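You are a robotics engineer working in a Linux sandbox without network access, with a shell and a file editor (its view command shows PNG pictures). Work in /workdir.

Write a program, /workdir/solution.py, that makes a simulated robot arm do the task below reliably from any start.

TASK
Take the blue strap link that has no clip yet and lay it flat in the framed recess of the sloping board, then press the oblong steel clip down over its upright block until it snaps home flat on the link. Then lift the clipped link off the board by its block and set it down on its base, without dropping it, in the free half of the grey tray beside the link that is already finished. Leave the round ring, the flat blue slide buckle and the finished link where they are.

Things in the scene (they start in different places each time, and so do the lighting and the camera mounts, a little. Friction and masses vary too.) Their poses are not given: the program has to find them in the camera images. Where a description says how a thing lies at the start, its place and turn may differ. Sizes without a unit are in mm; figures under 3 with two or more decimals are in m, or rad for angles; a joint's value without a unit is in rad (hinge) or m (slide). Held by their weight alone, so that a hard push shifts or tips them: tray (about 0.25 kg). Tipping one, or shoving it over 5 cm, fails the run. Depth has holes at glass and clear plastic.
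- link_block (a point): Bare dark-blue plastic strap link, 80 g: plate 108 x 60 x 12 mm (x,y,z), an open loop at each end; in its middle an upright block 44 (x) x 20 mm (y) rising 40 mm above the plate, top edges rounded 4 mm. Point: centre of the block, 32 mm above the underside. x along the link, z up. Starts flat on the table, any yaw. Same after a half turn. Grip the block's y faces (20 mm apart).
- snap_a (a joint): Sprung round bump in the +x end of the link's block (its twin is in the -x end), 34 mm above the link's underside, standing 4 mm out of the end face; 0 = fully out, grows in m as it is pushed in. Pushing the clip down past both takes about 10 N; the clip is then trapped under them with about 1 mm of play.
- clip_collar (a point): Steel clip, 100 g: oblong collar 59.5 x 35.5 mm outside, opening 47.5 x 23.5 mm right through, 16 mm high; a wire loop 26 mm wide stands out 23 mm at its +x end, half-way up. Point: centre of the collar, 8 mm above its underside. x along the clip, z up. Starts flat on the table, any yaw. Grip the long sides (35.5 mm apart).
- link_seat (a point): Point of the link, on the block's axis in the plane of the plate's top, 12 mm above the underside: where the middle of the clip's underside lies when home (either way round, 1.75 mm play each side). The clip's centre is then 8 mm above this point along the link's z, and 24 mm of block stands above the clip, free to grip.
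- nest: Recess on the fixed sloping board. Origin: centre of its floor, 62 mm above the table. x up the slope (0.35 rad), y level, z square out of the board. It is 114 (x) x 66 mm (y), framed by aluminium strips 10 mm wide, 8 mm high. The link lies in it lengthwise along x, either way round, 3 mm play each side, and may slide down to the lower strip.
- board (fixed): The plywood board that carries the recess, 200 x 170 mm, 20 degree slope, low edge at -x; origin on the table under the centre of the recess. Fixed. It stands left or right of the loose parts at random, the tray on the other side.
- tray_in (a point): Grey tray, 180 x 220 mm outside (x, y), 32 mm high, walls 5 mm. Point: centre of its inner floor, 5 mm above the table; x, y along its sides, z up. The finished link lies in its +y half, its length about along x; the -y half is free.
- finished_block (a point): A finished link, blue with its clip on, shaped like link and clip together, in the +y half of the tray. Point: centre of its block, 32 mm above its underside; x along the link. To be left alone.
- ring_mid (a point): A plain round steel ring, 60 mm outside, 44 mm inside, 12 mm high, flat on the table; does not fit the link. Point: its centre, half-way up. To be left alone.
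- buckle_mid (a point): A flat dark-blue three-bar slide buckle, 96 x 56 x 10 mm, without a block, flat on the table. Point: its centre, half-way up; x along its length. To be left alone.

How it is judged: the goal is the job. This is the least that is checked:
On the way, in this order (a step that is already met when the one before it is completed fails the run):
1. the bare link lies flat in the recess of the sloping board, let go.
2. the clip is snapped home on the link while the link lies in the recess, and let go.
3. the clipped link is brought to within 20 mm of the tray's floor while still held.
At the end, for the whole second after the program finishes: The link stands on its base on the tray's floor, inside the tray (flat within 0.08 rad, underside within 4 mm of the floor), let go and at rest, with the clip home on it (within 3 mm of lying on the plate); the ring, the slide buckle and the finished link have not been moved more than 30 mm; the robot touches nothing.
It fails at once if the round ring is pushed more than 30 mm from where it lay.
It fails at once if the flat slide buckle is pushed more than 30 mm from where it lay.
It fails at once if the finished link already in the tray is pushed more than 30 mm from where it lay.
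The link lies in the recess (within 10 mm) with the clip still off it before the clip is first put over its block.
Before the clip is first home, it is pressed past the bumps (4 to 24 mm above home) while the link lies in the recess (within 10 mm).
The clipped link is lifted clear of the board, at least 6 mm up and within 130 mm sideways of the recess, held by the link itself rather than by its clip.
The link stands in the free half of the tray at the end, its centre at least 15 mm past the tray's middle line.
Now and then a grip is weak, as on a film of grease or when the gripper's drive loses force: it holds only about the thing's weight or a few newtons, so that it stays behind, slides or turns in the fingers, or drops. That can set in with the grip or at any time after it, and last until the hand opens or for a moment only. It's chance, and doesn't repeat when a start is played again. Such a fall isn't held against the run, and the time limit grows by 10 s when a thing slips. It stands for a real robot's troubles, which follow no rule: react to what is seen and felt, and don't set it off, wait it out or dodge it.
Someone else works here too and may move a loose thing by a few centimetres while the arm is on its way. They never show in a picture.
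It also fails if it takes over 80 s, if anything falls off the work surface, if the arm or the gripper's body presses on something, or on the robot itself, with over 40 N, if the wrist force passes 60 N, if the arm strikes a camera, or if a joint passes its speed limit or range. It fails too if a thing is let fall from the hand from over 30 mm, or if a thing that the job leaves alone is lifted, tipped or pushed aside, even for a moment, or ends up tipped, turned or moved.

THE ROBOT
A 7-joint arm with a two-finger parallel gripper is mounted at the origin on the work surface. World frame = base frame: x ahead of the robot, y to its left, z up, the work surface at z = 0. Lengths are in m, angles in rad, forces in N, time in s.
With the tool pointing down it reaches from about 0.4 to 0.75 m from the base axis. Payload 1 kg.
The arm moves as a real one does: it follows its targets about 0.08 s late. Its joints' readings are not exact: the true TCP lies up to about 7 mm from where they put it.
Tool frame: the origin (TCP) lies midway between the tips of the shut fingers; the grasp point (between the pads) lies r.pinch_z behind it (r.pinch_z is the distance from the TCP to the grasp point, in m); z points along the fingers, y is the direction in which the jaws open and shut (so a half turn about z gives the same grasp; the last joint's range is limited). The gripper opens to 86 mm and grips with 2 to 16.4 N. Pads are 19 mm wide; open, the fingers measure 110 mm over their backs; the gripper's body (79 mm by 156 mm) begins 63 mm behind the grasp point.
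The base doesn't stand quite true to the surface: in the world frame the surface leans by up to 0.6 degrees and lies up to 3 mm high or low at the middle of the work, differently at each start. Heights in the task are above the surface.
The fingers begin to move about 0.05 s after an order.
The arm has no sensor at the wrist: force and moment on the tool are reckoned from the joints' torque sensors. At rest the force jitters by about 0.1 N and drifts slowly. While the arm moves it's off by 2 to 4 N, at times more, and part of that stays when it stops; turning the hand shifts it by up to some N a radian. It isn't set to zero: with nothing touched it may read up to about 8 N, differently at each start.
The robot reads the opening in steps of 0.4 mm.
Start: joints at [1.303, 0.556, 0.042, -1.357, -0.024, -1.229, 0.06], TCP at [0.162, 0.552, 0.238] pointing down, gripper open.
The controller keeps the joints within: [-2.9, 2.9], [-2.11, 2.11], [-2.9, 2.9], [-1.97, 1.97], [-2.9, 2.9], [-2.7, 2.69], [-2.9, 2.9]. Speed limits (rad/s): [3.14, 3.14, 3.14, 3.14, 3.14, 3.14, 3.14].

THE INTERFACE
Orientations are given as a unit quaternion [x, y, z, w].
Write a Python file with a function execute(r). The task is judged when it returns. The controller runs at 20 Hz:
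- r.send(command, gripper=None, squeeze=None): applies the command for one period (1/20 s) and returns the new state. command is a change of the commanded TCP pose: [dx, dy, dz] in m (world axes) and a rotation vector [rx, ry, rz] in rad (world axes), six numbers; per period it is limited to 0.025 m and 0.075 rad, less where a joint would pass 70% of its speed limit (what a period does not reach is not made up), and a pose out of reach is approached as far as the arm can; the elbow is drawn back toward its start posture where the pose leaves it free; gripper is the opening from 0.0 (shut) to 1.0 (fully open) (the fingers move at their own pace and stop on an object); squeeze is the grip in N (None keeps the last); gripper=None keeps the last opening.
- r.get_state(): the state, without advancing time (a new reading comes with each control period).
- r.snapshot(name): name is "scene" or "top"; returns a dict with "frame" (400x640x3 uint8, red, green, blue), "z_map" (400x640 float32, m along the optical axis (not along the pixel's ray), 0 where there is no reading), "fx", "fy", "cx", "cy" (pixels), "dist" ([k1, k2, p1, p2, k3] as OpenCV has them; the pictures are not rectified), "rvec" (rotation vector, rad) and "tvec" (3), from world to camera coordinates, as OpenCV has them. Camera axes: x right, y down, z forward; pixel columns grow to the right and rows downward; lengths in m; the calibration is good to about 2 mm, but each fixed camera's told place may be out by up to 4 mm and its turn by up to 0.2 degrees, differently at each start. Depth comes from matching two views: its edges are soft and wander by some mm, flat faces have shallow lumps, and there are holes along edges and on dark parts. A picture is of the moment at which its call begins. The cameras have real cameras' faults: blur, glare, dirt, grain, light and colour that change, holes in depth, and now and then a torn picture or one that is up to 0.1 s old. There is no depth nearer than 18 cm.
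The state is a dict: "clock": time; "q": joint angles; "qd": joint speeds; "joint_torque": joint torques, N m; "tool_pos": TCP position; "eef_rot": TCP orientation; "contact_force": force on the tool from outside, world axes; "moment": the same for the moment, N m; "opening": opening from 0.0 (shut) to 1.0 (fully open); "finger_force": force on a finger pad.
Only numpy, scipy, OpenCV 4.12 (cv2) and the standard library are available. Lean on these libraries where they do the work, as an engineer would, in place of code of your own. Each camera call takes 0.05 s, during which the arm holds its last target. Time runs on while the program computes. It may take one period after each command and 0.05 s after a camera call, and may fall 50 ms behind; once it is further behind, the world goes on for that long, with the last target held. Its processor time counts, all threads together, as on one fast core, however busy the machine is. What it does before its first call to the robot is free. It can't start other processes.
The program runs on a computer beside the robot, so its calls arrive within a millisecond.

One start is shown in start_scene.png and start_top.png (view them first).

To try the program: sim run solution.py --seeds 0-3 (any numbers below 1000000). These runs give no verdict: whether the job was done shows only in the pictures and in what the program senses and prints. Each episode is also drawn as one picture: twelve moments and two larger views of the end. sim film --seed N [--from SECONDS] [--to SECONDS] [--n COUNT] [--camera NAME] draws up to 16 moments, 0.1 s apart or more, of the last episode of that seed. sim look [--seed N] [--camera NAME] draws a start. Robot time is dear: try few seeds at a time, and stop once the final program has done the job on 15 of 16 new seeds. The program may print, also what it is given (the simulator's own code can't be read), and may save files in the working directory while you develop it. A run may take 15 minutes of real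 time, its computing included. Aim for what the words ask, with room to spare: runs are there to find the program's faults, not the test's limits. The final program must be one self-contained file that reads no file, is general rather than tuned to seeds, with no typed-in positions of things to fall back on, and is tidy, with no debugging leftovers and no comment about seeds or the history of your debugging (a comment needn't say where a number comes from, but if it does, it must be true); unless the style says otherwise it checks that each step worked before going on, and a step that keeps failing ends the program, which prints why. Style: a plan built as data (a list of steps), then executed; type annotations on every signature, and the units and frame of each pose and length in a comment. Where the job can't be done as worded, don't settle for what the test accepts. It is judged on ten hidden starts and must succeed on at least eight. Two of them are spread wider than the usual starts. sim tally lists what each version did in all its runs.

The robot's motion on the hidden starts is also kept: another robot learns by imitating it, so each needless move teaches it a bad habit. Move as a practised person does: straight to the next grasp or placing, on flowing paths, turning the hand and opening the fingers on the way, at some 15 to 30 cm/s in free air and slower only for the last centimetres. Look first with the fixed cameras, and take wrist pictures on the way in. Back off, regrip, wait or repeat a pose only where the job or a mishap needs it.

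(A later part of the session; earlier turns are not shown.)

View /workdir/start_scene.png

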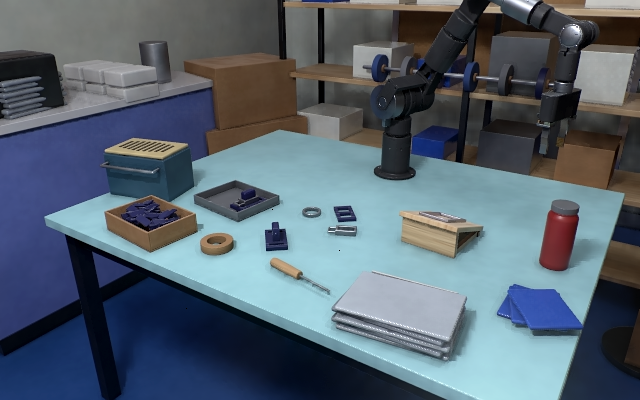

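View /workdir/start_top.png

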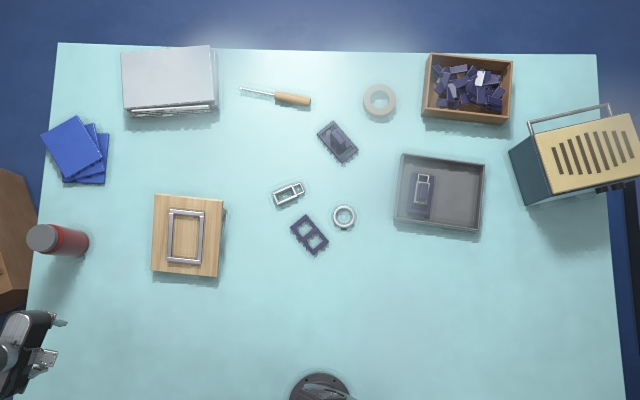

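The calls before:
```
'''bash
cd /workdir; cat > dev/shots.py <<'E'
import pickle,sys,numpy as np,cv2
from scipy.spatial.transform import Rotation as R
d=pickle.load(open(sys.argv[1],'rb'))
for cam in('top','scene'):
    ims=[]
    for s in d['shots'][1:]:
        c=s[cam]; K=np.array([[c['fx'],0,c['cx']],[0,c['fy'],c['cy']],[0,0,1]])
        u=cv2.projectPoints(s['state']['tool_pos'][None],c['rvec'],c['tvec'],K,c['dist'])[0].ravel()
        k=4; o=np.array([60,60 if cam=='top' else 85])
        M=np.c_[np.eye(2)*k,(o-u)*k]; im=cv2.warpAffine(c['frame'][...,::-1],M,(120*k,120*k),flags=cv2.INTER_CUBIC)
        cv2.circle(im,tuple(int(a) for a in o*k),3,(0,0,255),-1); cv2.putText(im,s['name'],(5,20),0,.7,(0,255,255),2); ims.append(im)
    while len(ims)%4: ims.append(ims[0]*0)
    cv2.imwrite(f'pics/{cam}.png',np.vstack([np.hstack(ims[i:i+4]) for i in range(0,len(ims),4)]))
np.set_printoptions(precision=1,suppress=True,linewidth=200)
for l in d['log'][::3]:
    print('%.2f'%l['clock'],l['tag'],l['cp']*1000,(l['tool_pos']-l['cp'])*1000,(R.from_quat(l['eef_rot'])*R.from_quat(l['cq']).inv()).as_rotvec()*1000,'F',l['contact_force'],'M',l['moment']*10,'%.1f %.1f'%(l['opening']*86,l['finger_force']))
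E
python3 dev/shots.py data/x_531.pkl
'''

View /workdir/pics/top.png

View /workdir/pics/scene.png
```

```text
0.29 to [160.  551.  231.6] [0.3 0.6 1. ] [ 1.9 -1.   0.4] F [ 0.3 -0.3 -1.4] M [ 1.1  1.6 -0.4] 86.1 0.0
0.44 to [161.6 547.7 231.1] [-1.5  4.1  1.4] [ 3.  -0.8  9.1] F [ 0.7 -0.3 -2. ] M [ 0.9  1.7 -0.2] 86.1 0.0
0.59 to [165.2 540.7 230.1] [-2.3  6.5  5.4] [ 9.4 -4.9 14.5] F [ 0.3  0.5 -0.7] M [0.5 1.4 0.2] 86.1 0.0
0.74 to [170.5 530.2 228.5] [-1.6  6.4  7. ] [10.3 -6.4 14.9] F [ 0.  -0.4 -1.3] M [ 1.2  1.3 -0.7] 86.1 0.0
0.89 to [177.4 516.4 226.5] [-1.8  7.3  7.8] [10.8 -6.9 17.1] F [-0.1  0.2 -1. ] M [ 0.9  1.1 -0.2] 86.1 0.0
1.04 to [185.9 499.7 224.1] [-2.1  8.2  8.2] [10.7 -7.4 19.4] F [ 0.2 -1.  -0.3] M [ 1.1  0.7 -0.8] 86.1 0.0
1.19 to [195.7 480.2 221.2] [-2.6  9.3  8.4] [10.4 -7.9 22.3] F [-0.4 -0.5 -0. ] M [ 0.7  0.2 -0.5] 86.1 0.0
1.34 to [206.8 458.2 217.9] [-3.1 10.4  8.8] [10.3 -8.6 25.1] F [-0.1 -0.3 -1.5] M [ 1.4  1.2 -0.3] 86.1 0.0
1.49 to [219.  433.9 214.4] [-3.6 11.4  9.1] [10.2 -9.4 27.8] F [-0.5 -0.8 -1.6] M [ 1.5  0.9 -1.1] 86.1 0.0
1.64 to [232.3 407.6 210.5] [-4.  12.4  9.5] [ 10.  -10.2  30.1] F [-0.5 -1.6 -1.2] M [ 1.7  0.7 -1.5] 86.1 0.0
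1.79 to [246.4 379.6 206.4] [-4.4 13.2  9.8] [  9.7 -11.1  32.2] F [-1.3 -0.9 -1.4] M [ 1.6  0.5 -1.3] 86.1 0.0
1.94 to [261.3 350.  202. ] [-4.7 13.9 10.1] [  9.3 -11.9  34.1] F [-0.7 -0.2 -1.1] M [ 1.3  0.6 -0.6] 86.1 0.0
2.09 to [276.8 319.2 197.5] [-4.9 14.2  9.7] [  7.5 -12.   34.1] F [-1.8 -1.4 -1.7] M [ 2.1  0.3 -2. ] 86.1 0.0
2.24 to [292.9 287.3 192.8] [-5.1 14.4  9.3] [  5.8 -12.1  33.2] F [-2.3  0.6 -1. ] M [ 0.9 -0.3 -1.5] 86.1 0.0
2.39 to [309.4 254.7 188. ] [-5.2 14.8  9.5] [  5.  -12.6  34.1] F [ 0.1 -1.5 -1.1] M [ 1.8  0.5 -0.5] 86.1 0.0
2.54 to [326.1 221.5 183.1] [-5.3 15.3 10.9] [  7.  -15.2  34.8] F [-1.5 -0.8 -2.4] M [ 2.5  0.1 -1.5] 86.1 0.0
2.69 to [342.9 188.1 178.2] [-4.9 15.8 12.8] [  9.4 -19.1  35.1] F [-1.  -1.4  0.1] M [ 1.1 -0.4 -1.3] 86.1 0.0
2.84 to [359.8 154.6 173.3] [-4.9 15.9 12.8] [  7.9 -19.6  35.2] F [-1.6 -1.6 -2.7] M [ 3.1 -0.3 -1.7] 86.1 0.0
2.99 to [376.6 121.3 168.4] [-7.4 14.5 11.3] [  4.4 -15.2  34.2] F [-0.6 -1.5 -1.3] M [ 2.1 -0.5 -0.9] 86.1 0.0
3.14 to [393.2  88.4 163.5] [-8.6 14.1 10.6] [  2.4 -13.1  33.1] F [-0.7 -0.7 -1.7] M [ 2.  -0.6 -0.6] 86.1 0.0
3.29 to [409.4  56.3 158.8] [-8.5 14.1 10.5] [  1.2 -12.9  32.1] F [-1.  -1.3 -1. ] M [ 1.7 -0.5 -0.8] 86.1 0.0
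3.44 to [425.1  25.1 154.2] [-7.4 13.9 10.4] [ -0.3 -15.5  30.9] F [-3.  -1.4 -1.7] M [ 2.5 -1.6 -2.2] 86.1 0.0
3.59 to [440.2  -4.9 149.8] [-7.  13.4 10.3] [ -1.8 -15.4  29.3] F [-0.7 -2.  -0. ] M [ 1.1 -0.6 -0.2] 86.1 0.0
3.74 to [454.6 -33.5 145.6] [-6.8 12.5 10.2] [ -3.6 -14.9  28.9] F [-3.1 -0.3 -0.6] M [ 1.1 -1.8 -2.5] 86.1 0.0
3.89 to [468.2 -60.4 141.6] [-7.1  8.6 11. ] [ -8.5 -15.   22.6] F [-2.3 -1.3 -1.2] M [ 1.6 -1.6 -1.2] 86.1 0.0
4.04 to [480.8 -85.3 138. ] [-6.9  7.7 10.8] [ -9.6 -14.1  19.8] F [-1.2 -1.5 -0.9] M [ 1.9 -1.3 -0.4] 86.1 0.0
4.19 to [ 492.3 -108.1  134.6] [-6.4  7.4 10.5] [ -8.2 -14.4  14.8] F [-3.2 -0.3 -0.2] M [ 0.8 -1.6 -2. ] 86.1 0.0
4.34 to [ 502.5 -128.5  131.6] [-5.8  6.7 10.2] [ -8.1 -14.   11.4] F [-1.4 -0.3 -0.8] M [ 0.9 -1.5 -0.9] 86.1 0.0
4.49 to [ 511.4 -146.2  129. ] [-5.4  5.5  9.9] [ -8.8 -13.2   8.3] F [-2.2  0.6 -1.9] M [ 1.5 -2.4 -1.6] 86.1 0.0
4.64 to [ 518.9 -161.   126.8] [-3.4  4.9  9.1] [ -9.5 -11.2   8.9] F [-2.1 -1.  -1.1] M [ 1.5 -2.1 -0.9] 86.1 0.0
4.79 to [ 524.8 -172.6  125.1] [-1.6  4.6  7.8] [-9.3 -9.   8.9] F [-1.5 -0.8 -1.5] M [ 1.6 -1.9 -0.6] 86.1 0.0
4.94 to [ 528.9 -180.8  123.9] [-0.4  3.4  7.2] [-9.6 -8.1  6.3] F [-2.7 -1.3 -0.7] M [ 1.4 -2.2 -0.9] 86.1 0.0
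5.09 to [ 531.2 -185.4  123.3] [0.6 1.9 6.9] [-9.7 -7.9  2.8] F [-2.3 -0.6 -1.7] M [ 1.5 -2.4 -1.1] 86.1 0.0
5.24 to [ 531.6 -186.3  123.1] [1.2 0.5 5.9] [-9.6 -5.9 -0.7] F [-3.4 -0.8 -0.7] M [ 0.9 -2.  -1.4] 86.1 0.0
5.39 to [ 531.6 -186.3  123.1] [2.3 1.1 4.3] [-8.7 -3.2  0.7] F [-3.8 -0.5 -0.8] M [ 1.  -2.2 -2. ] 86.1 0.0
5.64 desc [ 531.6 -186.3  122.3] [2.2 0.2 7.3] [-10.2  -7.6  -0.6] F [-3.7 -0.4 -0.5] M [ 1.  -2.3 -1.8] 86.1 0.0
5.79 desc [ 531.6 -186.3  111.4] [ 2.8  0.6 14.2] [-10.5 -11.5   0. ] F [-3.2 -0.5 -0.1] M [ 0.6 -1.6 -1.5] 86.1 0.0
5.94 desc [ 531.6 -186.3   91.9] [ 4.  -0.2 20.8] [-12.3 -18.   -0.4] F [-2.5 -0.   0.3] M [ 0.5 -1.9 -1.4] 86.1 0.0
6.09 desc [ 531.6 -186.3   68.9] [ 2.4  0.7 19. ] [ -9.8 -11.9  -0.5] F [-2.4  0.4 -1.2] M [ 1.  -2.  -1.3] 86.1 0.0
6.24 desc [ 531.6 -186.3   47.7] [ 2.3  0.6 17.4] [ -9.8 -11.1  -0.6] F [-1.4 -1.3 -1.6] M [ 1.8 -1.7 -0. ] 86.1 0.0
6.39 desc [ 531.6 -186.3   33.3] [ 1.9  0.7 12.7] [-9.5 -9.2 -0.7] F [-2.7 -0.5 -1.9] M [ 1.3 -2.4 -1.3] 86.1 0.0
6.54 desc [ 531.6 -186.3   30.1] [1.3 0.7 6.8] [-9.2 -7.  -0.8] F [-3.7 -1.3 -1.5] M [ 1.6 -2.4 -1.4] 86.1 0.0
6.69 desc [ 531.6 -186.3   30.1] [1.8 0.4 5.9] [-10.1  -7.3  -0.5] F [-3.3 -1.3 -1.4] M [ 1.6 -2.8 -1.1] 86.1 0.0
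6.94 close [ 531.6 -186.3   30.1] [1.1 0.8 4.6] [-9.3 -4.6 -0.2] F [-2.5 -0.4 -1.3] M [ 1.3 -2.3 -1.2] 74.7 0.0
7.09 close [ 531.6 -186.3   30.1] [1.  0.6 5.2] [-9.4 -5.3 -0.6] F [-3.1 -1.3 -1.2] M [ 1.4 -2.3 -1.1] 48.1 0.0
7.24 close [ 531.6 -186.3   30.1] [1.6 0.8 6.3] [-9.3 -7.4 -1.1] F [-3.8 -0.7 -1.2] M [ 1.4 -2.6 -2.2] 20.8 0.1
7.39 close [ 531.6 -186.3   30.1] [1.2 0.8 6.3] [-9.3 -6.9 -0.8] F [-4.  -0.4 -2.1] M [ 1.2 -2.6 -1.8] 20.1 16.1
7.54 close [ 531.6 -186.3   30.1] [1.4 0.7 6.5] [-9.4 -7.3 -0.7] F [-4.  -0.6 -2.4] M [ 1.4 -2.7 -1.9] 20.1 16.1
7.69 close [ 531.6 -186.3   30.1] [1.5 0.6 6.7] [-9.6 -7.8 -0.7] F [-4.3 -0.6 -2.3] M [ 1.4 -2.7 -1.9] 20.1 16.1
7.94 lift [ 531.6 -186.3   32. ] [1.6 0.5 5. ] [-9.8 -8.  -0.8] F [-3.8 -1.  -2.7] M [ 1.6 -2.5 -1.9] 20.1 16.1
8.09 lift [ 531.6 -186.3   55.6] [-1.6  1.8 -8.8] [-7.1 -0.8 -1.1] F [-3.4 -0.3 -3. ] M [ 1.3 -1.9 -1.5] 20.1 16.1
8.24 lift [ 531.6 -186.3   93.1] [ -2.3   1.6 -12.6] [-7.5 -1.2 -1.4] F [-3.6 -0.3 -3.3] M [ 1.7 -2.9 -1.7] 20.1 16.1
8.39 lift [ 531.6 -186.3  127.8] [-1.4  1.  -7.9] [-9.3 -4.9 -1.6] F [-2.4 -1.  -2. ] M [ 1.5 -1.9 -0.7] 20.1 16.1
8.54 lift [ 531.6 -186.3  143.1] [-0.4  0.6  4. ] [-10.6  -8.9  -1.5] F [-3.5 -1.2 -2.2] M [ 2.5 -2.9 -1.1] 20.1 16.1
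8.69 lift [ 531.6 -186.3  143.1] [-0.2  1.2  6.5] [-8.7 -6.4 -1.3] F [-3.3 -1.3 -3.5] M [ 2.1 -2.4 -0.9] 20.1 16.1
8.94 carry [ 531.5 -185.   143.1] [ 0.9 -0.5  7. ] [-9.1 -6.5 -2.1] F [-1.8 -1.1 -3.2] M [ 2.2 -2.1 -0.5] 20.1 16.1
9.09 carry [ 530.8 -178.3  142.9] [ 3.2 -5.8  6.8] [-9.6 -7.8 -7.3] F [-2.  -1.1 -2.6] M [ 0.8 -2.7 -1.3] 20.1 16.1
9.24 carry [ 529.6 -166.6  142.7] [ 2.5 -7.9  7.1] [-8.8 -5.9 -9.4] F [-2.4 -1.7 -3.8] M [ 2.2 -2.3 -0.6] 20.1 16.1
9.39 carry [ 527.8 -150.1  142.3] [ 2.7 -7.9  7.3] [-7.7 -5.1 -7.7] F [-3.1 -1.8 -2.8] M [ 1.9 -2.5 -1. ] 20.1 16.1
9.54 carry [ 525.6 -129.4  141.8] [ 3.1 -8.2  7.2] [-6.4 -4.4 -6.5] F [-3.9 -2.2 -2.4] M [ 1.9 -2.2 -1.1] 20.1 16.1
9.69 carry [ 523.1 -104.9  141.3] [ 3.7 -8.   7.1] [-4.4 -3.7 -4.8] F [-2.8 -1.5 -2.9] M [ 2.  -2.  -0.9] 20.1 16.1
9.84 carry [520.1 -77.2 140.7] [ 4.3 -7.5  7. ] [-2.2 -3.5 -2.8] F [-2.7 -1.2 -2.7] M [ 2.  -1.9 -1.1] 20.1 16.1
9.99 carry [516.9 -46.8 140. ] [ 4.1 -9.   7.3] [-1.9 -2.9 -4.1] F [-2.3 -1.7 -2.2] M [ 1.9 -1.2 -0.5] 20.1 16.1
10.14 carry [513.5 -14.  139.2] [ 4.  -9.7  7.5] [-1.3 -2.5 -4.6] F [-2.7 -1.2 -3.4] M [ 2.5 -1.7 -1. ] 20.1 16.1
10.29 carry [509.8  20.6 138.5] [  3.8 -10.4   7.6] [-0.8 -2.2 -5.1] F [-2.4 -1.5 -2.5] M [ 2.  -0.8 -0.7] 20.1 16.1
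10.44 carry [506.   56.6 137.7] [  3.5 -10.9   7.6] [-0.2 -1.8 -5.6] F [-1.4 -1.3 -3. ] M [ 2.4 -0.6 -0.3] 20.1 16.1
10.59 carry [502.1  93.5 136.8] [  3.2 -11.    7.8] [ 0.5 -1.6 -5.8] F [-2.  -1.5 -2.9] M [ 2.4 -0.4 -0.3] 20.1 16.1
10.74 carry [498.2 130.7 136. ] [  3.5 -10.7  10.8] [ 3.7 -6.7 -5.7] F [-2.3 -2.1 -3.3] M [ 3.3 -0.7 -0.3] 20.1 16.1
10.89 carry [494.2 167.9 135.2] [  0.3 -11.7  10.2] [ 3.4 -2.6 -6. ] F [-1.6 -2.3 -2.8] M [ 2.9  0.2 -0. ] 20.1 16.1
11.04 carry [490.4 204.5 134.3] [ -0.7 -12.    9.6] [ 3.2 -1.  -5.9] F [-2.3 -1.  -3.5] M [ 3.1 -0.8 -1. ] 20.1 16.1
11.19 carry [486.6 240.  133.5] [ -0.8 -11.2   9.4] [ 4.6 -1.8 -5.1] F [-3.5 -2.2 -2.3] M [ 2.4  0.1 -1.4] 20.1 16.1
11.34 carry [483.  274.1 132.8] [ -0.9 -10.1   9.2] [ 5.7 -2.4 -4.2] F [-2.3 -1.8 -3.1] M [ 2.9  0.3 -0.7] 20.1 16.1
11.49 carry [479.6 306.2 132. ] [-1.4 -9.3  9. ] [ 5.8 -2.  -3.4] F [-2.  -2.2 -3.4] M [ 3.4  0.5 -0.2] 20.1 16.1
11.64 carry [476.5 335.8 131.4] [-1.9 -8.2  8.7] [ 5.7 -1.7 -2.6] F [-2.4 -1.7 -3. ] M [ 3.1  0.6 -0.6] 20.1 16.2
11.79 carry [473.7 362.5 130.8] [-1.8 -7.2  8.5] [ 4.3 -2.2 -2.3] F [-1.5 -1.1 -1.2] M [ 2.   2.1 -0.3] 20.1 16.2
11.94 carry [471.2 385.7 130.3] [ 0.5 -7.6  7.5] [-0.  -4.5 -5.2] F [-2.1 -2.  -2.4] M [ 2.5  1.1 -0.8] 20.1 16.2
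12.09 carry [469.2 405.  129.8] [ 1.7 -6.9  6.9] [-2.6 -6.5 -6. ] F [-2.9 -1.4 -3.2] M [ 3.4  0.8 -1.3] 20.1 16.2
12.24 carry [467.6 420.  129.5] [ 3.  -6.7  7.2] [-4.8 -9.5 -7.6] F [-2.4 -1.  -3.1] M [ 3.   1.  -1.4] 20.1 16.2
12.39 carry [466.5 430.1 129.3] [ 3.7 -5.4  7.6] [ -5.9 -11.9  -7.6] F [-2.2 -1.8 -2.2] M [ 2.7  1.4 -0.9] 20.1 16.2
12.54 carry [466.  434.9 129.1] [ 2.1 -1.3  6.8] [ -5.3 -11.3  -3.2] F [-2.3 -1.4 -2.9] M [ 3.2  1.6 -0.5] 20.1 16.2
12.69 carry [466.  435.2 129.1] [ 2.  -0.   6.9] [ -5.8 -11.9  -2.4] F [-2.8 -2.3 -2.6] M [ 3.2  1.1 -1. ] 20.1 16.2
12.84 carry [466.  435.2 129.1] [1.7 0.4 6.7] [ -5.8 -11.6  -1.7] F [-3.2 -2.2 -2.2] M [ 2.8  1.2 -1.6] 20.1 16.2
12.99 carry [466.  435.2 129.1] [1.5 0.7 6.6] [ -5.8 -11.4  -1.1] F [-2.9 -2.3 -2.4] M [ 2.5  1.1 -1.3] 20.1 16.2
13.24 ins [466.4 435.1 128. ] [0.8 1.3 7.7] [ -5.6 -11.3  -0.4] F [-3.3 -2.4 -2.5] M [ 2.8  1.2 -1.3] 20.1 16.2
13.39 ins [467.7 434.8 124.4] [ 0.3  2.8 10.2] [ -3.4 -13.1   1.3] F [-3.2 -2.3 -1.8] M [ 3.1  1.1 -1.3] 20.1 16.2
13.54 ins [468.9 434.5 120.9] [1.  2.8 9.7] [ -3.  -13.2   0.5] F [-4.  -1.4 -2. ] M [ 2.2  1.  -2.3] 20.1 16.2
13.69 ins [470.2 434.3 117.4] [1.9 2.5 9.7] [ -2.4 -13.9  -0.4] F [-1.3 -0.6 -2.8] M [ 2.8  1.5 -0.4] 20.1 16.2
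13.84 ins [471.4 434.  113.9] [1.6 1.1 8.9] [ -4.4 -12.5  -1.6] F [-1.  -1.7 -3.2] M [ 3.1  1.6 -0.2] 20.1 16.2
13.99 ins [472.7 433.7 110.4] [1.3 1.1 8.6] [ -4.5 -11.8  -1.4] F [-2.1 -0.6 -3.4] M [ 3.   1.  -1.2] 20.1 16.2
14.14 ins [473.9 433.4 106.8] [1.  1.1 8.3] [ -4.7 -11.4  -1.1] F [-1.7 -0.7 -2.2] M [ 2.1  1.6 -1. ] 20.1 16.2
14.29 ins [475.2 433.1 103.3] [1.1 1.3 9.2] [ -4.9 -12.1  -1. ] F [-4.3 -0.8  1.1] M [ 0.9  2.2 -2.1] 20.1 16.1
14.44 ins [475.6 433.  102.1] [ 1.1  1.8 10.4] [ -5.6 -13.5   0.7] F [-8.7 -1.4 10.8] M [-3.1  5.1 -3.4] 20.1 16.2
14.59 ins [475.6 433.  102.1] [ 1.1  1.8 10.4] [ -5.4 -13.5   0.7] F [-8.8 -1.3 10.6] M [-3.   5.6 -3.4] 20.1 16.2
14.74 ins [475.6 433.  102.1] [ 1.1  1.8 10.3] [ -5.4 -13.5   0.6] F [-8.7 -1.3 10.6] M [-3.1  5.2 -3.2] 20.1 16.2
14.99 open [475.6 433.  102.1] [1.9 0.7 6.7] [ -5.1 -11.9  -1.1] F [-3.3 -0.9 -1.8] M [ 0.8  0.9 -2.3] 31.2 0.0
15.14 open [475.6 433.  102.1] [1.8 0.6 6.8] [ -4.9 -12.   -0.8] F [-3.7 -0.4 -1.1] M [ 1.7  0.3 -2.5] 56.0 0.0
15.29 open [475.6 433.  102.1] [2.4 0.4 7.1] [ -4.6 -12.7  -1.3] F [-2.9 -0.5 -1.1] M [ 1.9 -0.  -2.1] 59.9 0.0
15.44 open [475.6 433.  102.1] [2.2 0.7 6.9] [ -4.4 -12.6  -0.9] F [-2.1  0.2 -0.6] M [ 1.6  0.5 -1.7] 60.3 0.0
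15.69 open [474.6 433.2 105. ] [3.1 0.  4. ] [ -5.4 -12.1  -1.9] F [-2.6  0.2 -0.4] M [ 1.5  0.4 -1.8] 60.3 0.0
15.84 open [463.9 435.7 135. ] [  6.9  -8.9 -18.3] [-23.5  -0.8 -10.5] F [-3.1 -1.4 -3.5] M [ 1.2  0.7 -2.4] 60.3 0.0
15.99 open [453.2 438.3 165.1] [ 6.4 -5.9 -9.6] [-16.3  -7.6  -7.3] F [-2.9 -1.4  0.6] M [ 1.8  0.9 -0.9] 60.3 0.0
16.14 to [452.6 436.8 167.6] [ 2.4 -0.8  5.2] [ -9.5 -12.3  -2.9] F [-2.6 -0.4 -0.6] M [ 2.8 -0.4 -1.3] 64.2 0.0
16.29 to [454.7 428.5 166.3] [-0.3  6.5  5.7] [-10.1 -13.2   5.9] F [-1.4 -0.8 -1.4] M [ 3.1  0.6 -0.1] 68.6 0.0
16.44 to [458.2 413.8 163.9] [-1.5  9.6  7. ] [ -9.2 -14.6  10.3] F [-1.5  0.4 -1.7] M [ 1.9  0.5 -1.3] 68.9 0.0
16.59 to [463.1 393.6 160.7] [-2.5 12.6  7.5] [ -8.2 -15.   14.2] F [-3.4  0.1 -1.2] M [ 2.  -0.1 -2.3] 68.9 0.0
16.74 to [469.1 368.8 156.7] [-2.3 13.5  8.2] [ -9.1 -16.8  14.8] F [-3.5 -1.7 -1.7] M [ 2.9 -0.6 -1.7] 68.9 0.0
16.89 to [476.1 340.  152.1] [-1.7 13.8  9. ] [-10.7 -18.8  14.5] F [-3.1 -1.1 -0.9] M [ 2.  -0.  -1.5] 68.9 0.0
17.04 to [483.8 308.1 147. ] [-1.4 14.1  9.7] [-12.2 -20.7  14.5] F [-3.7 -1.3 -1.6] M [ 2.6 -0.9 -1.8] 68.9 0.0
17.19 to [492.1 274.  141.5] [-0.4 12.4 10.8] [-15.1 -23.3  11.6] F [-2.4 -0.  -1.9] M [ 2.2 -0.9 -1.5] 68.9 0.0
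17.34 to [500.7 238.4 135.8] [-0.5 12.2 11.1] [-16.4 -23.7  11.2] F [-3.4  0.2 -0.9] M [ 1.6 -0.9 -2.2] 68.9 0.0
17.49 to [509.5 202.1 130. ] [-0.7 12.3 11.2] [-17.3 -23.5  11.4] F [-2.2 -1.7 -1.4] M [ 2.1 -1.  -0.4] 68.9 0.0
17.64 to [518.3 165.9 124.2] [-0.6 12.2 11.5] [-17.  -24.5  11.3] F [-3.3 -0.3 -2.3] M [ 2.  -1.7 -1.8] 68.9 0.0
17.79 to [526.8 130.7 118.5] [-0.8 11.3 13.8] [-15.6 -28.2  10.4] F [-4.  -0.9 -1.2] M [ 1.6 -1.8 -1.9] 68.9 0.0
17.94 to [534.9  97.3 113.2] [-3.   9.6 13.3] [-17.2 -24.4   8.7] F [-3.1 -1.  -2. ] M [ 2.  -2.  -1.2] 68.9 0.0
18.09 to [542.4  66.3 108.2] [-2.8  8.3 13.3] [-17.8 -23.7   7.3] F [-3.3 -0.1 -0.8] M [ 0.8 -1.8 -2. ] 68.9 0.0
18.24 to [549.1  38.8 103.8] [-2.6  6.6 12.9] [-18.2 -22.1   5.3] F [-2.2  0.6 -0.2] M [ 0.3 -1.1 -1.6] 68.9 0.0
18.39 to [554.7  15.4 100. ] [-2.4  4.5 12.5] [-18.4 -20.1   3. ] F [-2.9 -0.3 -1.2] M [ 1.  -2.1 -1.4] 68.9 0.0
18.54 to [559.2  -3.   97.1] [-2.   2.1 12. ] [-18.3 -18.    0.1] F [-2.8 -0.7 -2.1] M [ 1.4 -2.8 -1.1] 68.9 0.0
18.69 to [562.3 -15.7  95. ] [-0.5  1.8 10.1] [-15.3 -14.   -0. ] F [-2.1 -1.5 -0.3] M [ 0.8 -1.5 -0.4] 68.9 0.0
18.84 to [563.7 -21.8  94.1] [0.6 0.8 7.9] [-12.5  -9.3  -1. ] F [-2.5  0.2 -0.9] M [ 0.4 -1.9 -1.6] 68.9 0.0
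18.99 to [563.8 -22.2  94. ] [1.3 0.5 6.9] [-9.6 -7.1 -2.1] F [-3.   0.8 -1. ] M [ 0.4 -2.3 -2.1] 68.9 0.0
19.24 desc [563.8 -22.2  93. ] [1.7 1.3 7.8] [-9.3 -7.1  0.5] F [-3.2  0.3 -1.2] M [ 0.8 -2.5 -1.8] 68.9 0.0
19.39 desc [563.8 -22.2  80.1] [ 5.2  1.  16.7] [-10.1 -14.5   0.4] F [-2.1 -0.6 -0.4] M [ 1.3 -2.5 -1. ] 68.9 0.0
19.54 desc [563.8 -22.2  59. ] [ 3.4  1.  17.4] [-10.   -9.6  -0.1] F [-4.2 -0.  -1.7] M [ 1.2 -2.9 -1.8] 68.9 0.0
19.69 desc [563.8 -22.2  37.9] [ 2.4  0.9 15.2] [-10.   -6.8  -0.4] F [-2.9 -1.7 -1.1] M [ 1.6 -2.2 -0.5] 68.9 0.0
19.84 desc [563.8 -22.2  25. ] [ 1.4  0.8 10. ] [-10.1  -4.7  -0.5] F [-3.3 -0.7 -1.4] M [ 1.2 -2.3 -1.1] 68.9 0.0
19.99 desc [563.8 -22.2  24. ] [1.3 0.6 6. ] [-10.4  -5.   -0.7] F [-2.5  0.1 -2.4] M [ 1.5 -2.6 -1.1] 68.9 0.0
20.14 touch [563.8 -22.2  22.8] [1.4 0.6 7. ] [-10.6  -5.2  -0.6] F [-3.4 -0.4 -2.4] M [ 1.6 -2.7 -1.3] 68.9 0.0
20.29 touch [563.8 -22.2  19. ] [2.8 0.6 9.9] [-10.8 -10.2  -0.4] F [-3.4 -0.8 -1.8] M [ 1.7 -3.3 -1.3] 68.9 0.0
20.44 touch [563.8 -22.2  15.3] [1.9 0.6 9. ] [-10.5  -7.7  -0.6] F [-2.9 -0.7 -1.5] M [ 1.3 -2.5 -0.9] 68.9 0.0
20.59 touch [563.8 -22.2  11.5] [1.8 0.6 8.6] [-10.6  -7.3  -0.6] F [-2.8 -0.9 -1.4] M [ 1.3 -2.4 -0.8] 68.9 0.0
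20.74 touch [563.8 -22.2   7.8] [1.7 0.6 8.5] [-10.6  -7.1  -0.6] F [-3.5 -0.8 -1.3] M [ 1.5 -2.6 -1.1] 68.9 0.0
20.89 touch [563.8 -22.2   4. ] [1.7 0.6 8.4] [-10.6  -6.9  -0.6] F [-3.  -0.8 -1.3] M [ 1.3 -2.3 -0.9] 68.9 0.0
21.04 touch [563.8 -22.2   0.3] [1.7 0.6 8.4] [-10.6  -6.9  -0.5] F [-2.8  0.9 -1.5] M [ 0.8 -2.6 -1.7] 68.9 0.0
21.19 touch [563.8 -22.2  -3.5] [1.7 0.6 8.4] [-10.6  -6.9  -0.6] F [-3.5 -0.1 -1.1] M [ 1.1 -2.5 -1.6] 68.9 0.0
21.34 touch [563.8 -22.2  -7.2] [1.7 0.6 8.4] [-10.6  -6.8  -0.6] F [-3.  -0.1 -1.3] M [ 1.  -2.5 -1.5] 68.9 0.0
21.49 touch [563.8 -22.2 -11. ] [1.7 0.6 8.4] [-10.6  -6.9  -0.6] F [-2.8 -0.9 -0.9] M [ 1.  -2.2 -0.7] 68.9 0.0
21.64 touch [563.8 -22.2 -11. ] [2.4 0.5 8.2] [-11.1  -8.1  -0.5] F [-4.  -0.1  5.5] M [ 3.   0.6 -0.8] 68.9 3.0
21.79 touch [563.8 -22.2 -10.4] [2.4 0.5 7.6] [-11.1  -8.   -0.5] F [-4.3  0.1  7. ] M [ 3.2  0.3 -0.8] 68.9 3.8
21.94 touch [563.8 -22.2  -7. ] [2.4 0.5 4.3] [-11.2  -7.7  -0.5] F [-3.5 -0.5  6.6] M [ 3.6 -1.2 -0.4] 68.9 3.8
22.09 close [563.8 -22.2  -7. ] [2.9 0.9 4.3] [-11.   -8.5   0.2] F [-1.8 -0.8  5. ] M [ 3.2 -3.6 -0.3] 57.4 3.2
22.24 close [563.8 -22.2  -7. ] [3.1 0.9 4.3] [-11.3  -8.8   0.4] F [-1.5 -0.3  5.9] M [ 2.1 -3.4 -0.9] 35.9 17.1
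22.39 close [563.8 -22.2  -7. ] [3.1 0.9 4.2] [-11.1  -8.7   0.4] F [-1.7  0.   6. ] M [ 2.7 -3.  -0.8] 35.9 17.0
22.54 close [563.8 -22.2  -7. ] [3.1 0.9 4.3] [-11.   -8.5   0.4] F [-2.1 -0.3  6.3] M [ 3.  -2.8 -0.5] 35.9 17.0
22.69 close [563.8 -22.2  -7. ] [3.1 0.9 4.3] [-11.   -8.4   0.4] F [-2.1 -0.2  6.3] M [ 3.3 -2.6 -0.8] 35.9 17.0
22.94 lift [563.8 -22.2  -2. ] [ 3.1  0.9 -0.6] [-11.   -8.5   0.3] F [-0.7 -0.8  1.6] M [ 1.9 -5.2 -0.6] 35.9 16.2
23.09 lift [563.8 -22.2  20.6] [ -3.2   0.9 -11.5] [-9.9  6.7 -1. ] F [-3.4 -0.2 -3.1] M [ 0.9 -2.5 -1.5] 35.9 16.1
23.24 lift [563.8 -22.2  54.6] [ -4.    1.  -14.1] [-9.5  5.8 -0.3] F [-3.  -0.4 -3.2] M [ 1.1 -2.4 -1.1] 35.9 16.1
23.39 lift [563.8 -22.2  92.4] [ -3.    0.9 -14. ] [-10.    3.1  -0.6] F [-3.5 -1.2 -3.1] M [ 1.9 -3.4 -1. ] 35.9 16.1
23.54 lift [563.8 -22.2 126.4] [ -2.7   0.2 -10.8] [-11.1   1.7  -1.4] F [-2.2 -0.4 -1.9] M [ 1.  -2.2 -1. ] 35.9 16.1
23.69 lift [563.8 -22.2 149. ] [-2.1  0.2 -4.3] [-11.   -0.2  -1.4] F [-3.5 -0.8 -1.4] M [ 1.2 -2.5 -1. ] 35.9 16.1
23.84 lift [563.8 -21.7 154. ] [-0.5 -0.2  4.9] [-10.9  -3.3  -1.7] F [-3.1 -1.7 -0.2] M [ 0.9 -1.9 -0.5] 35.9 16.1
23.99 lift [562.4 -15.5 153.8] [ 0.8 -5.7  5.4] [ -9.5   1.4 -10.1] F [-2.9 -0.5 -2. ] M [ 0.1 -1.  -1. ] 35.9 16.1
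24.14 lift [559.5  -2.5 153.3] [ 4.4 -7.9  7.6] [ -7.5  -4.2 -12.5] F [-1.4 -1.  -1.6] M [ 0.8 -1.5 -0.2] 35.9 16.1
24.29 lift [555.3  16.4 152.7] [ 4.2 -7.6  7.1] [ -5.2  -1.6 -10.8] F [-3.5 -2.1 -2. ] M [ 1.2 -2.3 -0.5] 35.9 16.1
24.44 lift [550.   40.4 151.9] [ 4.5 -6.6  7.1] [-2.1 -0.1 -8.9] F [-1.7 -0.6 -2.7] M [ 1.6 -1.9 -0.6] 35.9 16.1
24.59 lift [543.8  68.7 150.9] [ 4.7 -8.9  7.4] [ -1.9   0.8 -11.7] F [-2.2 -1.2 -2. ] M [ 1.1 -1.6 -0.6] 35.9 16.1
24.74 lift [536.8 100.3 149.9] [ 4.8 -9.9  7.5] [ -0.7   1.5 -13. ] F [-3.4 -0.7 -2.1] M [ 1.4 -1.9 -1.7] 35.9 16.1
24.89 lift [529.3 134.4 148.7] [  4.7 -10.8   7.7] [  0.1   2.1 -14.2] F [-1.2 -2.  -2.8] M [ 2.2 -1.1  0.2] 35.9 16.1
25.04 lift [521.4 170.2 147.5] [  4.5 -11.3   7.7] [  0.9   2.6 -14.9] F [-3.  -0.7 -3.3] M [ 2.3 -1.9 -1.3] 35.9 16.1
25.19 lift [513.3 206.9 146.3] [  4.6 -11.2  10.2] [  4.   -1.1 -15. ] F [-2.6 -1.5 -3.3] M [ 2.6 -1.3 -0.8] 35.9 16.1
25.34 lift [505.2 243.6 145. ] [  3.6 -11.3  11.7] [  5.9  -2.6 -14.7] F [-1.9 -1.7 -2.6] M [ 2.5 -0.7 -0.5] 35.9 16.1
25.49 lift [497.2 279.4 143.8] [  0.6 -12.6   9.6] [  3.1   3.  -14.6] F [-2.9 -2.1 -1.4] M [ 1.8  0.1 -0.9] 35.9 16.1
25.64 lift [489.7 313.6 142.7] [  0.4 -11.5   9.6] [  4.1   2.1 -13.2] F [-2.9 -1.1 -2. ] M [ 2.1 -0.  -1.2] 35.9 16.1
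25.79 lift [482.7 345.2 141.6] [ 0.5 -9.5  9.5] [  6.5  -0.2 -10.7] F [-2.1 -1.6 -3. ] M [ 3.1 -0.  -0.4] 35.9 16.1
25.94 lift [476.5 373.4 140.6] [-0.3 -8.   9.2] [ 6.2 -0.4 -8.8] F [-2.4 -1.8 -2.3] M [ 2.6  0.3 -0.7] 35.9 16.1
26.09 lift [471.2 397.4 139.8] [-1.  -6.1  8.9] [ 5.3 -1.2 -6.4] F [-2.1 -1.6 -2.8] M [ 3.   0.8 -0.6] 35.9 16.1
26.24 lift [467.  416.3 139.2] [ 0.8 -5.3  8. ] [ 1.3 -4.5 -6.8] F [-2.7 -1.6 -3.1] M [ 3.3  0.3 -1.2] 35.9 16.1
26.39 lift [464.1 429.3 138.8] [ 1.4 -3.4  6.9] [-1.9 -6.7 -5.4] F [-3.6 -1.5 -2.8] M [ 2.8  0.4 -1.8] 35.9 16.1
26.54 lift [462.8 435.6 138.5] [ 1.4 -0.8  6.5] [-3.9 -9.2 -2.7] F [-3.2 -3.1 -3.4] M [ 3.9  0.5 -0.7] 35.9 16.1
26.69 lift [462.7 436.  138.5] [1.6 0.6 6.7] [ -5.4 -11.5  -1.4] F [-3.5 -3.6 -2.7] M [ 3.7  0.5 -0.8] 35.9 16.1
26.84 lift [462.7 436.  138.5] [ 2.9 -0.5  7.4] [ -6.5 -13.9  -3.5] F [-3.4 -3.3 -1.9] M [ 2.6  0.5 -1.4] 35.9 16.1
26.99 lift [462.7 436.  138.5] [2.1 0.1 7.1] [ -6.2 -12.7  -2.1] F [-3.5 -2.3 -2.3] M [ 2.8  0.9 -1.5] 35.9 16.1
27.24 press [463.9 435.7 135. ] [1.1 0.4 9. ] [ -6.3 -11.8  -2. ] F [-3.1 -2.4 -2.6] M [ 3.   0.6 -1.2] 35.9 16.1
27.39 press [465.2 435.4 131.5] [1.1 1.  8.5] [ -5.6 -11.7  -1.2] F [-3.4 -1.5 -2.3] M [ 2.5  0.8 -1.7] 35.9 16.1
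27.54 press [466.4 435.1 128. ] [1.1 1.5 8.7] [ -4.8 -12.1  -0.8] F [-2.8 -2.2 -1.7] M [ 2.2  1.1 -1.2] 35.9 16.1
27.69 press [467.7 434.8 124.4] [0.9 2.2 8.9] [ -3.9 -12.4   0.1] F [-2.2 -0.9 -1.8] M [ 2.   1.3 -1.1] 35.9 16.1
27.84 press [468.9 434.5 120.9] [0.9 2.6 9.1] [ -3.4 -12.9   0.7] F [-3.  -1.4 -2.3] M [ 2.2  1.  -1.5] 35.9 16.1
27.99 press [470.2 434.3 117.4] [0.7 3.1 9.2] [ -3.1 -13.    1.5] F [-2.1 -0.8 -2.2] M [ 2.2  1.1 -1.1] 35.9 16.1
28.14 press [471.4 434.  113.9] [1.  2.8 9.1] [ -2.9 -13.1   0.8] F [-1.4  0.1 -1.8] M [ 1.6  1.3 -1.1] 35.9 16.1
28.29 press [472.7 433.7 110.4] [1.1 1.5 9. ] [ -4.6 -12.1  -0.6] F [-4.1 -1.7  0.8] M [ 1.8  2.9 -1.3] 35.9 16.1
28.44 press [473.9 433.4 106.8] [ 1.2  1.  10. ] [ -5.1 -12.7  -2.4] F [-5.3 -2.6  4.2] M [-0.4  4.4 -2.4] 35.5 16.4
28.59 press [475.2 433.1 103.3] [ 1.7  0.2 10.2] [ -5.7 -13.1  -3.4] F [-4.6 -3.1  4.3] M [-0.7  4.  -2.1] 35.5 16.4
28.74 press [476.4 432.8  99.8] [ 1.8  0.  10.2] [ -6.3 -13.3  -2.8] F [-4.  -3.3  5.1] M [-1.1  4.2 -1.5] 35.5 16.4
28.89 press [477.7 432.5  96.3] [ 1.7  0.  10.1] [ -6.5 -12.9  -2.4] F [-4.2 -2.7  5.1] M [-1.5  4.3 -2. ] 35.5 16.4
29.04 press [478.9 432.2  92.7] [1.3 0.1 9.9] [ -6.8 -12.2  -2. ] F [-5.9 -2.9  4.8] M [-1.2  4.7 -2.3] 35.5 16.4
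29.19 press [480.2 431.9  89.2] [0.7 0.3 9.5] [ -7.2 -11.1  -1.5] F [-6.2 -4.2  5.2] M [-0.7  6.2 -1.8] 35.5 16.4
29.34 press [481.4 431.6  85.7] [0.2 0.7 9.7] [ -8.  -10.9   1.4] F [-8.1 -3.2  6. ] M [-0.8  5.7 -2. ] 35.5 16.4
29.49 press [482.7 431.3  82.2] [ 1.   0.8 11. ] [ -7.5 -13.3   1.9] F [-9.6 -3.9 11.5] M [-1.6  4.8 -2. ] 35.5 16.4
29.64 press [483.5 431.1  79.8] [ 1.1  0.8 12.5] [ -8.  -15.    1.4] F [-14.5  -5.1  19.9] M [-4.   6.6 -3.7] 35.9 16.4
29.79 press [483.5 431.1  79.8] [ 1.2  0.7 12.4] [ -7.1 -14.9   1. ] F [-14.9  -4.6  20.1] M [-3.3  7.2 -3.6] 35.9 16.4
29.94 press [483.5 431.1  79.8] [ 1.3  0.7 12.4] [ -6.2 -14.6   0.7] F [-15.3  -4.3  19.9] M [-2.6  7.3 -3.4] 35.9 16.4
```

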